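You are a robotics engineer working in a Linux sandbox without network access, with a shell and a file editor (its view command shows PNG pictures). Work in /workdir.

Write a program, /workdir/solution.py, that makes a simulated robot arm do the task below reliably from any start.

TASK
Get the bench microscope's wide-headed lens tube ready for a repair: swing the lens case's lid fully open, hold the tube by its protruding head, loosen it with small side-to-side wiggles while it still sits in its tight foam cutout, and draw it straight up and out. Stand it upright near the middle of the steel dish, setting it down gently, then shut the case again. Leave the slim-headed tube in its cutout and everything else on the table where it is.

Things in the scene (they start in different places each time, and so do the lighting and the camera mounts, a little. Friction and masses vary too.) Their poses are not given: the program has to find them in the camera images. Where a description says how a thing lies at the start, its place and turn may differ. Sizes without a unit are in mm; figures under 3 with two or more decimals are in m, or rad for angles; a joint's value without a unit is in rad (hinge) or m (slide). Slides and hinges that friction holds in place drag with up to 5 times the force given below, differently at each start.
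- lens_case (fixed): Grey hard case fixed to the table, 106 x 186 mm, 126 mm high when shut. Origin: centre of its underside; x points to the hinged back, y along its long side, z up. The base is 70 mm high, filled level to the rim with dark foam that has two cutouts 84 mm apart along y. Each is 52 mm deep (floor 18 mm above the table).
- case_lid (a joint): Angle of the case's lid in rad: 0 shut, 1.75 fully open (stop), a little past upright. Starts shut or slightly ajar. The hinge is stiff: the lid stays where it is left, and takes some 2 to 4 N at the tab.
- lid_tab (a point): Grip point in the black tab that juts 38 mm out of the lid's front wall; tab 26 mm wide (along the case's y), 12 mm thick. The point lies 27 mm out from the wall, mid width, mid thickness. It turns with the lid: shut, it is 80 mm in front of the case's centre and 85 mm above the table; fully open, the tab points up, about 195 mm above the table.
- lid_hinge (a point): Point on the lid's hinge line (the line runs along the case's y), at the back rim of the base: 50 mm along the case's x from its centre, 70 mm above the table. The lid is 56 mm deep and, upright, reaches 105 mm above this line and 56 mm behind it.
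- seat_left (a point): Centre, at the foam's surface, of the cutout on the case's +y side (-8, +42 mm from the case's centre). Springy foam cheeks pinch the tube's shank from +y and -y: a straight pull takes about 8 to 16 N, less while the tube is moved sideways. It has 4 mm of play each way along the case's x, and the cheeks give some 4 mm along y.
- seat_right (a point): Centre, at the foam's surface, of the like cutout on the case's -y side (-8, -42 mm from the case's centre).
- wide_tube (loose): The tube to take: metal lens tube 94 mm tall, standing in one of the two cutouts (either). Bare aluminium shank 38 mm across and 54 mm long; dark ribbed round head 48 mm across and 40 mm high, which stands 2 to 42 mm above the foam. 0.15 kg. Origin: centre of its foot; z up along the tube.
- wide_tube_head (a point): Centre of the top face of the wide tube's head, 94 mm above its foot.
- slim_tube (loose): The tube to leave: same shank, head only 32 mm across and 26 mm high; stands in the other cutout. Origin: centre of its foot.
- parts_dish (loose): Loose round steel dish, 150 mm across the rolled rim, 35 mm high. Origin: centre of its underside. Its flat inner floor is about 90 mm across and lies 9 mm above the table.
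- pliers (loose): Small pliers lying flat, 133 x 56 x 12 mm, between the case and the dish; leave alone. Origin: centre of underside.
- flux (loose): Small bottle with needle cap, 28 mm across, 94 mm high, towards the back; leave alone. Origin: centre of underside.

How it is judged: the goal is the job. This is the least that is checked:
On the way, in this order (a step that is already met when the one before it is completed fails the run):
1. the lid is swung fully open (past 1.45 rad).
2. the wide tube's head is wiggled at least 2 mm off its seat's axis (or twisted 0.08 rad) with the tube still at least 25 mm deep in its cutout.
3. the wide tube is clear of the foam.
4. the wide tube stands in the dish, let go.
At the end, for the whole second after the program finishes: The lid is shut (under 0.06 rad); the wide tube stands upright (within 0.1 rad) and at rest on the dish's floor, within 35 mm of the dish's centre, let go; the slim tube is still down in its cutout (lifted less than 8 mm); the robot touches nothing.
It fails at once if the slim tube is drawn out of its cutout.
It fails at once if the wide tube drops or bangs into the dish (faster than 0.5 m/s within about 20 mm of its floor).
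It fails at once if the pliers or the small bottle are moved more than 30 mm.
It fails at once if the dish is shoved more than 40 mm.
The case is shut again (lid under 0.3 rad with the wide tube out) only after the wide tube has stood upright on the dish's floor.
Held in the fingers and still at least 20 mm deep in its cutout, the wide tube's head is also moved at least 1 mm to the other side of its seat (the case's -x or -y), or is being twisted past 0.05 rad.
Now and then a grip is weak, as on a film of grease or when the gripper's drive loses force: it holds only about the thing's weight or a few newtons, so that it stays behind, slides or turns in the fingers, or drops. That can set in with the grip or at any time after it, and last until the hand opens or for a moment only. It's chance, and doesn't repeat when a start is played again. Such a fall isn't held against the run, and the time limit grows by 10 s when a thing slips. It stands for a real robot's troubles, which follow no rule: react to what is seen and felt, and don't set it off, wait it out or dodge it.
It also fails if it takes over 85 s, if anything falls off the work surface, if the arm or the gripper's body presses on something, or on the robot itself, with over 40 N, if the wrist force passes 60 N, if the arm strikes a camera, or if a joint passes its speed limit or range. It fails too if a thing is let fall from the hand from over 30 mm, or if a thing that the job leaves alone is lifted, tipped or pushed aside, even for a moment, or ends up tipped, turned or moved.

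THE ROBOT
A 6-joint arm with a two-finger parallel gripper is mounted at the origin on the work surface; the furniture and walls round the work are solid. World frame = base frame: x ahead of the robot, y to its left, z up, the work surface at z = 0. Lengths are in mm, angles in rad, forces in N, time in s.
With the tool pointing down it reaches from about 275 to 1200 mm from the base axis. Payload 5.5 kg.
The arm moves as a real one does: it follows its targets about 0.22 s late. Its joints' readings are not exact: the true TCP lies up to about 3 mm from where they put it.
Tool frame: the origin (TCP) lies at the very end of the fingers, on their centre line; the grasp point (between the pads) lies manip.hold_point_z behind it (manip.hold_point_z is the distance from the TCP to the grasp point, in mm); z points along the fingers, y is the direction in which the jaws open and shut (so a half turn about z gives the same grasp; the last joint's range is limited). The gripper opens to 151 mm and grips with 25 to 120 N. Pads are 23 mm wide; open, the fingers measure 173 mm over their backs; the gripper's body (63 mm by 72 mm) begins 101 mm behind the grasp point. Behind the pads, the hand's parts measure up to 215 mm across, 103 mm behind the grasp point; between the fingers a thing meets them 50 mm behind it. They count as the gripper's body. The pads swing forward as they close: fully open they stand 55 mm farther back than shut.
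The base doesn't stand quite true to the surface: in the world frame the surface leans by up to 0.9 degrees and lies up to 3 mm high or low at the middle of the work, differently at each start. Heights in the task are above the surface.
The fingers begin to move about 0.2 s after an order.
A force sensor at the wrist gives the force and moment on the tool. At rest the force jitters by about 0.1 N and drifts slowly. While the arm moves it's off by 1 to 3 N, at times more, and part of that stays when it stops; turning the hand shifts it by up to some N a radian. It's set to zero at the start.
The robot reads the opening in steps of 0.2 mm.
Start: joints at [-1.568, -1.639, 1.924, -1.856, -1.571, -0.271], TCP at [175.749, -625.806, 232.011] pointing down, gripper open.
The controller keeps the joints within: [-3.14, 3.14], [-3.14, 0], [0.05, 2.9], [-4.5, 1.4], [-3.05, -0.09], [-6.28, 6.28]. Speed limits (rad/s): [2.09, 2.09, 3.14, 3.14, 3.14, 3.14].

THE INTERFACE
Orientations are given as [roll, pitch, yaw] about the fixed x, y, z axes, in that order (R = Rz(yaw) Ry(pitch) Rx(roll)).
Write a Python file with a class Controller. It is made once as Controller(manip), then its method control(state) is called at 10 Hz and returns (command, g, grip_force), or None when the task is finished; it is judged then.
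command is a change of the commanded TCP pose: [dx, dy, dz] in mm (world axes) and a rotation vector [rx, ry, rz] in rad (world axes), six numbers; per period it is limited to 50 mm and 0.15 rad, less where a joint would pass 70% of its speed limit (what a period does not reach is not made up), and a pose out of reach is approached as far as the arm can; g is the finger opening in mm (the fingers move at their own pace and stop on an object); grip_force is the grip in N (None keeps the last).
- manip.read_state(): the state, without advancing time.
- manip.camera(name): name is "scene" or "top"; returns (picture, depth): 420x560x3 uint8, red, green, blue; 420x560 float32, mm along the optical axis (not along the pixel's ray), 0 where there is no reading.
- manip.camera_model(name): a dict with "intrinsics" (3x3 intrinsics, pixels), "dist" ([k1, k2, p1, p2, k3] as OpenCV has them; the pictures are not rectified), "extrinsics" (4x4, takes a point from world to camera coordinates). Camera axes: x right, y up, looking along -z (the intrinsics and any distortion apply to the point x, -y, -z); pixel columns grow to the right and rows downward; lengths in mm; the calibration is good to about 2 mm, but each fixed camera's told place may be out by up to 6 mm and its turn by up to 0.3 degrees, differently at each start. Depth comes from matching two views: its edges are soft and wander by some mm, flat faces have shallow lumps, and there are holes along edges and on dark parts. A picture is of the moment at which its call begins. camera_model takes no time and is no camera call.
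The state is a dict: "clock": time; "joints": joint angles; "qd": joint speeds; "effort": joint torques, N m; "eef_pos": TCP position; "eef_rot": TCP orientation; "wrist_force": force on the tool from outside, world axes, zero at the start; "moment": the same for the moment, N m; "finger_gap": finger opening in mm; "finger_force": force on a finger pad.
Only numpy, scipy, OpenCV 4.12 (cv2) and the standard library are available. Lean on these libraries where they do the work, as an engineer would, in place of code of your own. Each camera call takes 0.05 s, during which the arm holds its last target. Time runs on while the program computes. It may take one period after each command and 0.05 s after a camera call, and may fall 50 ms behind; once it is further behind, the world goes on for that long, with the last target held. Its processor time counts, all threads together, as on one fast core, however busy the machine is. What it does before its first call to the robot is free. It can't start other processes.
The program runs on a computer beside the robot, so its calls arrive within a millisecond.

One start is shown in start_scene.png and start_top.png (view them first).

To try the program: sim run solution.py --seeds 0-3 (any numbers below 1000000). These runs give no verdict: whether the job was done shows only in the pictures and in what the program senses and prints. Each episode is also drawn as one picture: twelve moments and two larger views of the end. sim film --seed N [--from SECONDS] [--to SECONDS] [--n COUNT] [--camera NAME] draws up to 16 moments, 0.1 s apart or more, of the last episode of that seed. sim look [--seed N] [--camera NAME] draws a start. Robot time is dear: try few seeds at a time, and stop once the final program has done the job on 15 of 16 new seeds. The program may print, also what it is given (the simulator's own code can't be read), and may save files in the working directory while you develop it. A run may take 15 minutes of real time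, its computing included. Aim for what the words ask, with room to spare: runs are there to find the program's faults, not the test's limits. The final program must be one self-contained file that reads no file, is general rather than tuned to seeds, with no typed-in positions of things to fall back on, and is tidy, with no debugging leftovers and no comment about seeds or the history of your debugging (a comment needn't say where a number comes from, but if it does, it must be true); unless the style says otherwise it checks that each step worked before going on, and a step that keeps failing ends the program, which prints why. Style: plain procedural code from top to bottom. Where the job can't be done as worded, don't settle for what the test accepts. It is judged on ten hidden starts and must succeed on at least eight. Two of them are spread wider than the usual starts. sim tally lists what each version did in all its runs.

View /workdir/start_scene.png

View /workdir/start_top.png

```bash
cd /workdir; ls -la; sim --help; sim run --help; sim look --help; sim film --help; nproc; python3 -V
```

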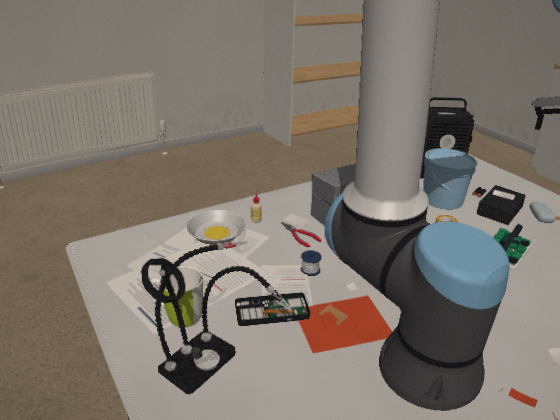

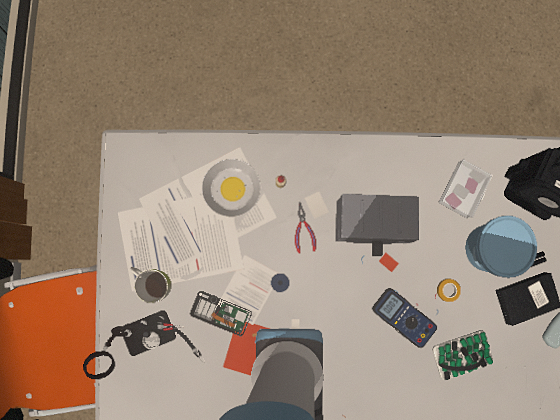

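```text
total 712
drwxr-xr-x  3 agent agent   4096 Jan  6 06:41 .
drwxr-xr-x 23 root  root    4096 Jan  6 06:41 ..
drwxr-xr-x  2 agent agent   4096 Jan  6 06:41 pics
-rw-r--r--  1 agent agent 335567 Jan  1  1970 start_scene.png
-rw-r--r--  1 agent agent 379390 Jan  1  1970 start_top.png
usage: sim [-h] {run,look,film,tally} ...

positional arguments:
  {run,look,film,tally}

options:
  -h, --help            show this help message and exit
usage: sim run [-h] [--seeds SEEDS] [--film] program

positional arguments:
  program

options:
  -h, --help     show this help message and exit
  --seeds SEEDS
  --film
usage: sim look [-h] [--seed SEED] [--camera CAMERA]

options:
  -h, --help       show this help message and exit
  --seed SEED
  --camera CAMERA
usage: sim film [-h] [--seed SEED] [--from START] [--to STOP] [--n N]
                [--camera CAMERA]

options:
  -h, --help       show this help message and exit
  --seed SEED
  --from START
  --to STOP
  --n N
  --camera CAMERA
4
Python 3.13.15
```

```bash
cd /workdir; mkdir -p data; cat > grab.py <<'E'
import numpy as np, pickle, time, os
class Controller:
    def __init__(s, manip):
        s.m=manip
    def control(s, st):
        m=s.m
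        d={'st':st,'hp':m.hold_point_z}
        for c in ('top','scene'):
            d[c]=[m.camera(c) for _ in range(3)]
            d[c+'_m']=m.camera_model(c)
        n=len(os.listdir('data'))
        pickle.dump(d,open('data/g%d.pkl'%n,'wb'))
        print(n,st,m.hold_point_z,d['top_m'],d['scene_m'],[a for a in dir(m) if a[0]!='_'])
        return None
E
time sim run grab.py --seeds 0-7; ls data pics
```

```text
seed 0: ran (1.6 s)
  peaks (forces smoothed over 0.04 s; joint_speed as a share of its limit): {'wrist_N': 0.04, 'joint_speed': 0.0}
  printed:
    3 {'clock': 0.0, 'joints': array([-1.56800717, -1.63870374,  1.9242136 , -1.85629728, -1.57080088,
           -0.27101864]), 'qd': array([ 5.94954622e-04, -4.58943325e-04, -7.24462068e-04, -6.34608649e-04,
           -9.51086494e-04,  1.91683620e-05]), 'effort': array([-2.54295931e-01, -3.92947388e+01, -4.73525279e+01, -4.56986401e+00,
           -1.12026991e-02,  2.84493889e-03]), 'eef_pos': array([ 175.74431207, -625.79831279,  232.003802  ]), 'eef_rot': array([ 3.14159065e+00,  9.80786844e-06, -1.29698852e+00]), 'wrist_force': array([0., 0., 0.]), 'moment': array([-6.73817462e-05, -9.48082696e-04,  5.73505083e-04]), 'finger_force': 0.0, 'finger_gap': 150.72} 18.0 {'intrinsics': array([[541.20225086,   0.        , 281.04573891],
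           [  0.        , 541.20225086, 213.11329424],
           [  0.        ,   0.        ,   1.        ]]), 'dist': array([-0.15801322,  0.        ,  0.        ,  0.        ,  0.        ]), 'extrinsics': array([[ 2.67171779e-03, -9.99974615e-01, -6.60539770e-03,
             3.44934802e+01],
           [ 9.96043726e-01,  2.07437509e-03,  8.88402699e-02,
            -5.41722235e+02],
           [-8.88243126e-02, -6.81662106e-03,  9.96023983e-01,
            -1.36189253e+03],
           [ 0.00000000e+00,  0.00000000e+00,  0.00000000e+00,
             1.00000000e+00]])} {'intrinsics': array([[477.22451572,   0.        , 273.13860302],
           [  0.        , 477.22451572, 203.82707811],
           [  0.        ,   0.        ,   1.        ]]), 'dist': array([-0.14930856,  0.        ,  0.        ,  0.        ,  0.        ]), 'extrinsics': array([[-5.43093272e-01, -8.39056822e-01, -3.21457302e-02,
             2.77600223e+02],
           [ 3.83223581e-01, -2.81748091e-01,  8.79634981e-01,
            -2.71185341e+02],
           [-7.47120730e-01,  4.65404838e-01,  4.74561852e-01,
            -8.34507662e+02],
           [ 0.00000000e+00,  0.00000000e+00,  0.00000000e+00,
             1.00000000e+00]])} ['Unreachable', 'camera', 'camera_model', 'hold_point_z', 'read_state']
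seed 1: ran (1.6 s)
  peaks (forces smoothed over 0.04 s; joint_speed as a share of its limit): {'wrist_N': 0.04, 'joint_speed': 0.0}
  printed:
    1 {'clock': 0.0, 'joints': array([-1.56799845, -1.6386958 ,  1.92420151, -1.85630601, -1.57079845,
           -0.27099569]), 'qd': array([-0.00014736,  0.00029576, -0.00076146, -0.00055162,  0.001257  ,
            0.00063424]), 'effort': array([ 5.48373991e-01, -4.00618496e+01, -4.72045129e+01, -4.54009388e+00,
            3.52120967e-02,  6.59542465e-03]), 'eef_pos': array([ 175.75076929, -625.80745251,  232.00795091]), 'eef_rot': array([ 3.14158955e+00, -3.25210738e-06, -1.29700276e+00]), 'wrist_force': array([0., 0., 0.]), 'moment': array([0.01098882, 0.00732546, 0.00414071]), 'finger_force': 0.0, 'finger_gap': 150.72} 18.0 {'intrinsics': array([[541.20225086,   0.        , 281.04573891],
           [  0.        , 541.20225086, 213.11329424],
           [  0.        ,   0.        ,   1.        ]]), 'dist': array([-0.15801322,  0.        ,  0.        ,  0.        ,  0.        ]), 'extrinsics': array([[-1.92069594e-02, -9.99794906e-01,  6.42176882e-03,
             2.78922820e+01],
           [ 9.98455359e-01, -1.88455160e-02,  5.22660845e-02,
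            -5.07184572e+02],
           [-5.21343435e-02,  7.41572205e-03,  9.98612546e-01,
            -1.37420477e+03],
           [ 0.00000000e+00,  0.00000000e+00,  0.00000000e+00,
             1.00000000e+00]])} {'intrinsics': array([[477.22451572,   0.        , 273.13860302],
           [  0.        , 477.22451572, 203.82707811],
           [  0.        ,   0.        ,   1.        ]]), 'dist': array([-0.14930856,  0.        ,  0.        ,  0.        ,  0.        ]), 'extrinsics': array([[-5.12884926e-01, -8.58455162e-01,  1.94617290e-03,
             3.10504211e+02],
           [ 4.11646690e-01, -2.43948063e-01,  8.78086752e-01,
            -2.89201950e+02],
           [-7.53323340e-01,  4.51158595e-01,  4.78497511e-01,
            -8.27121062e+02],
           [ 0.00000000e+00,  0.00000000e+00,  0.00000000e+00,
             1.00000000e+00]])} ['Unreachable', 'camera', 'camera_model', 'hold_point_z', 'read_state']
seed 2: ran (1.6 s)
  peaks (forces smoothed over 0.04 s; joint_speed as a share of its limit): {'wrist_N': 0.03, 'joint_speed': 0.0}
  printed:
    2 {'clock': 0.0, 'joints': array([-1.56798674, -1.63869551,  1.92420723, -1.85629809, -1.570808  ,
           -0.27098863]), 'qd': array([-0.00017791, -0.00013701,  0.00023216,  0.00053056,  0.00089428,
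           -0.00103051]), 'effort': array([-4.47321523e-01, -3.91392185e+01, -4.73837811e+01, -4.57629522e+00,
           -1.98543097e-02, -5.23454998e-03]), 'eef_pos': array([ 175.7542595 , -625.79904729,  232.00300447]), 'eef_rot': array([ 3.14158407e+00,  1.27173285e-05, -1.29699811e+00]), 'wrist_force': array([0., 0., 0.]), 'moment': array([-0.00016869,  0.00159644,  0.00120386]), 'finger_force': 0.0, 'finger_gap': 150.72} 18.0 {'intrinsics': array([[541.20225086,   0.        , 281.04573891],
           [  0.        , 541.20225086, 213.11329424],
           [  0.        ,   0.        ,   1.        ]]), 'dist': array([-0.15801322,  0.        ,  0.        ,  0.        ,  0.        ]), 'extrinsics': array([[-2.93385953e-02, -9.99443950e-01, -1.58441432e-02,
             3.93359398e+01],
           [ 9.95619790e-01, -3.06267233e-02,  8.83359372e-02,
            -5.24445723e+02],
           [-8.87720722e-02, -1.31830902e-02,  9.95964721e-01,
            -1.38405134e+03],
           [ 0.00000000e+00,  0.00000000e+00,  0.00000000e+00,
             1.00000000e+00]])} {'intrinsics': array([[477.22451572,   0.        , 273.13860302],
           [  0.        , 477.22451572, 203.82707811],
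           [  0.        ,   0.        ,   1.        ]]), 'dist': array([-0.14930856,  0.        ,  0.        ,  0.        ,  0.        ]), 'extrinsics': array([[-5.20841694e-01, -8.53603242e-01, -9.24306847e-03,
             2.74200838e+02],
           [ 4.03197534e-01, -2.55533331e-01,  8.78711821e-01,
            -2.78627947e+02],
           [-7.52433172e-01,  4.53942971e-01,  4.77263136e-01,
            -8.37928490e+02],
           [ 0.00000000e+00,  0.00000000e+00,  0.00000000e+00,
             1.00000000e+00]])} ['Unreachable', 'camera', 'camera_model', 'hold_point_z', 'read_state']
seed 3: ran (1.6 s)
  peaks (forces smoothed over 0.04 s; joint_speed as a share of its limit): {'wrist_N': 0.06, 'joint_speed': 0.0}
  printed:
    0 {'clock': 0.0, 'joints': array([-1.56799519, -1.63869709,  1.92419847, -1.85629927, -1.57078663,
           -0.27099998]), 'qd': array([-0.00099307,  0.00024201,  0.00013988,  0.00074636, -0.00082644,
           -0.00023569]), 'effort': array([-7.29723600e-01, -3.96572081e+01, -4.72861048e+01, -4.54902038e+00,
           -5.47656311e-02, -1.15894473e-03]), 'eef_pos': array([ 175.75752923, -625.8058103 ,  232.00998106]), 'eef_rot': array([-3.14158373e+00, -4.09322903e-06, -1.29699521e+00]), 'wrist_force': array([0., 0., 0.]), 'moment': array([-0.00865089,  0.00135497,  0.00659479]), 'finger_force': 0.0, 'finger_gap': 150.72} 18.0 {'intrinsics': array([[541.20225086,   0.        , 281.04573891],
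           [  0.        , 541.20225086, 213.11329424],
           [  0.        ,   0.        ,   1.        ]]), 'dist': array([-0.15801322,  0.        ,  0.        ,  0.        ,  0.        ]), 'extrinsics': array([[-1.24117077e-02, -9.99891501e-01, -7.93325130e-03,
             2.94761117e+01],
           [ 9.96123535e-01, -1.30551336e-02,  8.69911909e-02,
            -5.19885038e+02],
           [-8.70853221e-02, -6.82278909e-03,  9.96177492e-01,
            -1.37702706e+03],
           [ 0.00000000e+00,  0.00000000e+00,  0.00000000e+00,
             1.00000000e+00]])} {'intrinsics': array([[477.22451572,   0.        , 273.13860302],
           [  0.        , 477.22451572, 203.82707811],
           [  0.        ,   0.        ,   1.        ]]), 'dist': array([-0.14930856,  0.        ,  0.        ,  0.        ,  0.        ]), 'extrinsics': array([[-5.02680788e-01, -8.64404899e-01,  1.07794088e-02,
             2.88412777e+02],
           [ 4.01881748e-01, -2.22631546e-01,  8.88215208e-01,
            -2.90053206e+02],
           [-7.65377741e-01,  4.50820768e-01,  4.59301153e-01,
            -8.29879901e+02],
           [ 0.00000000e+00,  0.00000000e+00,  0.00000000e+00,
             1.00000000e+00]])} ['Unreachable', 'camera', 'camera_model', 'hold_point_z', 'read_state']
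seed 4: ran (1.6 s)
  peaks (forces smoothed over 0.04 s; joint_speed as a share of its limit): {'wrist_N': 0.05, 'joint_speed': 0.0}
  printed:
    5 {'clock': 0.0, 'joints': array([-1.56799628, -1.63869541,  1.92420462, -1.85629205, -1.57079668,
           -0.2710008 ]), 'qd': array([-0.0002758 ,  0.00016497, -0.00021009, -0.00011911, -0.00042641,
            0.00017429]), 'effort': array([ 4.60372183e-01, -4.02270112e+01, -4.71835548e+01, -4.53276650e+00,
            9.96493228e-03, -3.87608490e-03]), 'eef_pos': array([ 175.75281549, -625.79976701,  232.00396081]), 'eef_rot': array([-3.14158939e+00,  1.30819083e-05, -1.29699548e+00]), 'wrist_force': array([0., 0., 0.]), 'moment': array([ 0.0015346 , -0.00287021,  0.01343119]), 'finger_force': 0.0, 'finger_gap': 150.72} 18.0 {'intrinsics': array([[541.20225086,   0.        , 281.04573891],
           [  0.        , 541.20225086, 213.11329424],
           [  0.        ,   0.        ,   1.        ]]), 'dist': array([-0.15801322,  0.        ,  0.        ,  0.        ,  0.        ]), 'extrinsics': array([[-3.28049751e-02, -9.99424251e-01,  8.66025713e-03,
             3.13326062e+01],
           [ 9.96064300e-01, -3.19783868e-02,  8.26637394e-02,
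            -5.45340794e+02],
           [-8.23392048e-02,  1.13379549e-02,  9.96539867e-01,
            -1.35786481e+03],
           [ 0.00000000e+00,  0.00000000e+00,  0.00000000e+00,
             1.00000000e+00]])} {'intrinsics': array([[477.22451572,   0.        , 273.13860302],
           [  0.        , 477.22451572, 203.82707811],
           [  0.        ,   0.        ,   1.        ]]), 'dist': array([-0.14930856,  0.        ,  0.        ,  0.        ,  0.        ]), 'extrinsics': array([[-5.24675238e-01, -8.51192197e-01,  1.37017562e-02,
             2.95046590e+02],
           [ 4.22024815e-01, -2.46090807e-01,  8.72544767e-01,
            -2.94664576e+02],
           [-7.39331421e-01,  4.63585115e-01,  4.88341982e-01,
            -8.53293090e+02],
           [ 0.00000000e+00,  0.00000000e+00,  0.00000000e+00,
             1.00000000e+00]])} ['Unreachable', 'camera', 'camera_model', 'hold_point_z', 'read_state']
seed 5: ran (1.6 s)
  peaks (forces smoothed over 0.04 s; joint_speed as a share of its limit): {'wrist_N': 0.03, 'joint_speed': 0.0}
  printed:
    4 {'clock': 0.0, 'joints': array([-1.56799462, -1.63870471,  1.92420237, -1.85631246, -1.57079495,
           -0.27101198]), 'qd': array([ 4.96705340e-04,  1.28225945e-03, -5.03405005e-04, -1.24038353e-03,
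            3.56574778e-04,  5.98170086e-05]), 'effort': array([-4.13243029e-01, -3.89492236e+01, -4.74299549e+01, -4.57788451e+00,
           -1.89832070e-02,  3.25717163e-03]), 'eef_pos': array([ 175.75457228, -625.8084196 ,  232.01373213]), 'eef_rot': array([ 3.14158904e+00, -1.81670224e-05, -1.29698263e+00]), 'wrist_force': array([0., 0., 0.]), 'moment': array([-0.01292605, -0.00454623, -0.00110277]), 'finger_force': 0.0, 'finger_gap': 150.72} 18.0 {'intrinsics': array([[541.20225086,   0.        , 281.04573891],
           [  0.        , 541.20225086, 213.11329424],
           [  0.        ,   0.        ,   1.        ]]), 'dist': array([-0.15801322,  0.        ,  0.        ,  0.        ,  0.        ]), 'extrinsics': array([[-1.98368408e-02, -9.99744825e-01, -1.08067123e-02,
             3.06244004e+01],
           [ 9.95107963e-01, -2.07888304e-02,  9.65813994e-02,
            -5.30312994e+02],
           [-9.67814132e-02, -8.83797565e-03,  9.95266421e-01,
            -1.37825443e+03],
           [ 0.00000000e+00,  0.00000000e+00,  0.00000000e+00,
             1.00000000e+00]])} {'intrinsics': array([[477.22451572,   0.        , 273.13860302],
           [  0.        , 477.22451572, 203.82707811],
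           [  0.        ,   0.        ,   1.        ]]), 'dist': array([-0.14930856,  0.        ,  0.        ,  0.        ,  0.        ]), 'extrinsics': array([[-5.17413470e-01, -8.55465464e-01, -2.14974742e-02,
             3.13925893e+02],
           [ 3.75919060e-01, -2.49792500e-01,  8.92350025e-01,
            -2.96304765e+02],
           [-7.68744536e-01,  4.53632613e-01,  4.50831777e-01,
            -8.26924927e+02],
           [ 0.00000000e+00,  0.00000000e+00,  0.00000000e+00,
             1.00000000e+00]])} ['Unreachable', 'camera', 'camera_model', 'hold_point_z', 'read_state']
seed 6: ran (1.6 s)
  peaks (forces smoothed over 0.04 s; joint_speed as a share of its limit): {'wrist_N': 0.04, 'joint_speed': 0.0}
  printed:
    6 {'clock': 0.0, 'joints': array([-1.56800797, -1.63870611,  1.92420208, -1.85630279, -1.57081095,
           -0.27099013]), 'qd': array([-4.06363750e-04,  9.52842402e-04,  3.93785008e-06, -8.71052717e-04,
            2.64020022e-04,  2.42445571e-04]), 'effort': array([ 3.52716423e-01, -3.97898458e+01, -4.72632858e+01, -4.54258297e+00,
            2.90066253e-02,  3.24299653e-03]), 'eef_pos': array([ 175.73980924, -625.80700796,  232.01364516]), 'eef_rot': array([ 3.14157575e+00, -6.19382247e-06, -1.29701783e+00]), 'wrist_force': array([0., 0., 0.]), 'moment': array([ 0.00159878, -0.00865032,  0.00596471]), 'finger_force': 0.0, 'finger_gap': 150.72} 18.0 {'intrinsics': array([[541.20225086,   0.        , 281.04573891],
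           [  0.        , 541.20225086, 213.11329424],
           [  0.        ,   0.        ,   1.        ]]), 'dist': array([-0.15801322,  0.        ,  0.        ,  0.        ,  0.        ]), 'extrinsics': array([[ 2.38042323e-02, -9.99701664e-01, -5.47189640e-03,
             1.19202988e+00],
           [ 9.97071416e-01,  2.33429847e-02,  7.28264861e-02,
            -5.20473439e+02],
           [-7.26770290e-02, -7.18945008e-03,  9.97329615e-01,
            -1.39446483e+03],
           [ 0.00000000e+00,  0.00000000e+00,  0.00000000e+00,
             1.00000000e+00]])} {'intrinsics': array([[477.22451572,   0.        , 273.13860302],
           [  0.        , 477.22451572, 203.82707811],
           [  0.        ,   0.        ,   1.        ]]), 'dist': array([-0.14930856,  0.        ,  0.        ,  0.        ,  0.        ]), 'extrinsics': array([[-5.34752775e-01, -8.44849421e-01, -1.63989335e-02,
             3.14024448e+02],
           [ 3.95773285e-01, -2.67559453e-01,  8.78507510e-01,
            -3.02339528e+02],
           [-7.46594251e-01,  4.63294070e-01,  4.77446991e-01,
            -8.46054242e+02],
           [ 0.00000000e+00,  0.00000000e+00,  0.00000000e+00,
             1.00000000e+00]])} ['Unreachable', 'camera', 'camera_model', 'hold_point_z', 'read_state']
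seed 7: ran (1.6 s)
  peaks (forces smoothed over 0.04 s; joint_speed as a share of its limit): {'wrist_N': 0.03, 'joint_speed': 0.0}
  printed:
    7 {'clock': 0.0, 'joints': array([-1.56800484, -1.63869513,  1.92420023, -1.85631589, -1.57079659,
           -0.27100888]), 'qd': array([-3.47887236e-04,  1.18863020e-04, -5.85438251e-05,  4.42732228e-04,
            1.24876954e-03, -6.55117892e-04]), 'effort': array([-6.79722493e-01, -3.89887104e+01, -4.74157283e+01, -4.56522921e+00,
           -3.88996232e-02, -1.00123585e-02]), 'eef_pos': array([ 175.74752774, -625.8132746 ,  232.00957464]), 'eef_rot': array([ 3.14158853e+00, -1.38599876e-05, -1.29699595e+00]), 'wrist_force': array([0., 0., 0.]), 'moment': array([ 0.01019375, -0.00355311, -0.00941193]), 'finger_force': 0.0, 'finger_gap': 150.72} 18.0 {'intrinsics': array([[541.20225086,   0.        , 281.04573891],
           [  0.        , 541.20225086, 213.11329424],
           [  0.        ,   0.        ,   1.        ]]), 'dist': array([-0.15801322,  0.        ,  0.        ,  0.        ,  0.        ]), 'extrinsics': array([[-1.59124680e-02, -9.99775668e-01,  1.39788076e-02,
             6.31889926e+00],
           [ 9.96817551e-01, -1.47700893e-02,  7.83365425e-02,
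            -5.17135986e+02],
           [-7.81125008e-02,  1.51808485e-02,  9.96828962e-01,
            -1.35887244e+03],
           [ 0.00000000e+00,  0.00000000e+00,  0.00000000e+00,
             1.00000000e+00]])} {'intrinsics': array([[477.22451572,   0.        , 273.13860302],
           [  0.        , 477.22451572, 203.82707811],
           [  0.        ,   0.        ,   1.        ]]), 'dist': array([-0.14930856,  0.        ,  0.        ,  0.        ,  0.        ]), 'extrinsics': array([[-5.21775711e-01, -8.52679913e-01, -2.62120720e-02,
             2.82816126e+02],
           [ 3.64221832e-01, -2.50450896e-01,  8.97004351e-01,
            -2.90648034e+02],
           [-7.71422429e-01,  4.58488074e-01,  4.41243834e-01,
            -8.30637872e+02],
           [ 0.00000000e+00,  0.00000000e+00,  0.00000000e+00,
             1.00000000e+00]])} ['Unreachable', 'camera', 'camera_model', 'hold_point_z', 'read_state']
8 run
data:
g0.pkl
g1.pkl
g2.pkl
g3.pkl
g4.pkl
g5.pkl
g6.pkl
g7.pkl

pics:

real	0m17.458s
user	0m0.027s
sys	0m0.004s
```

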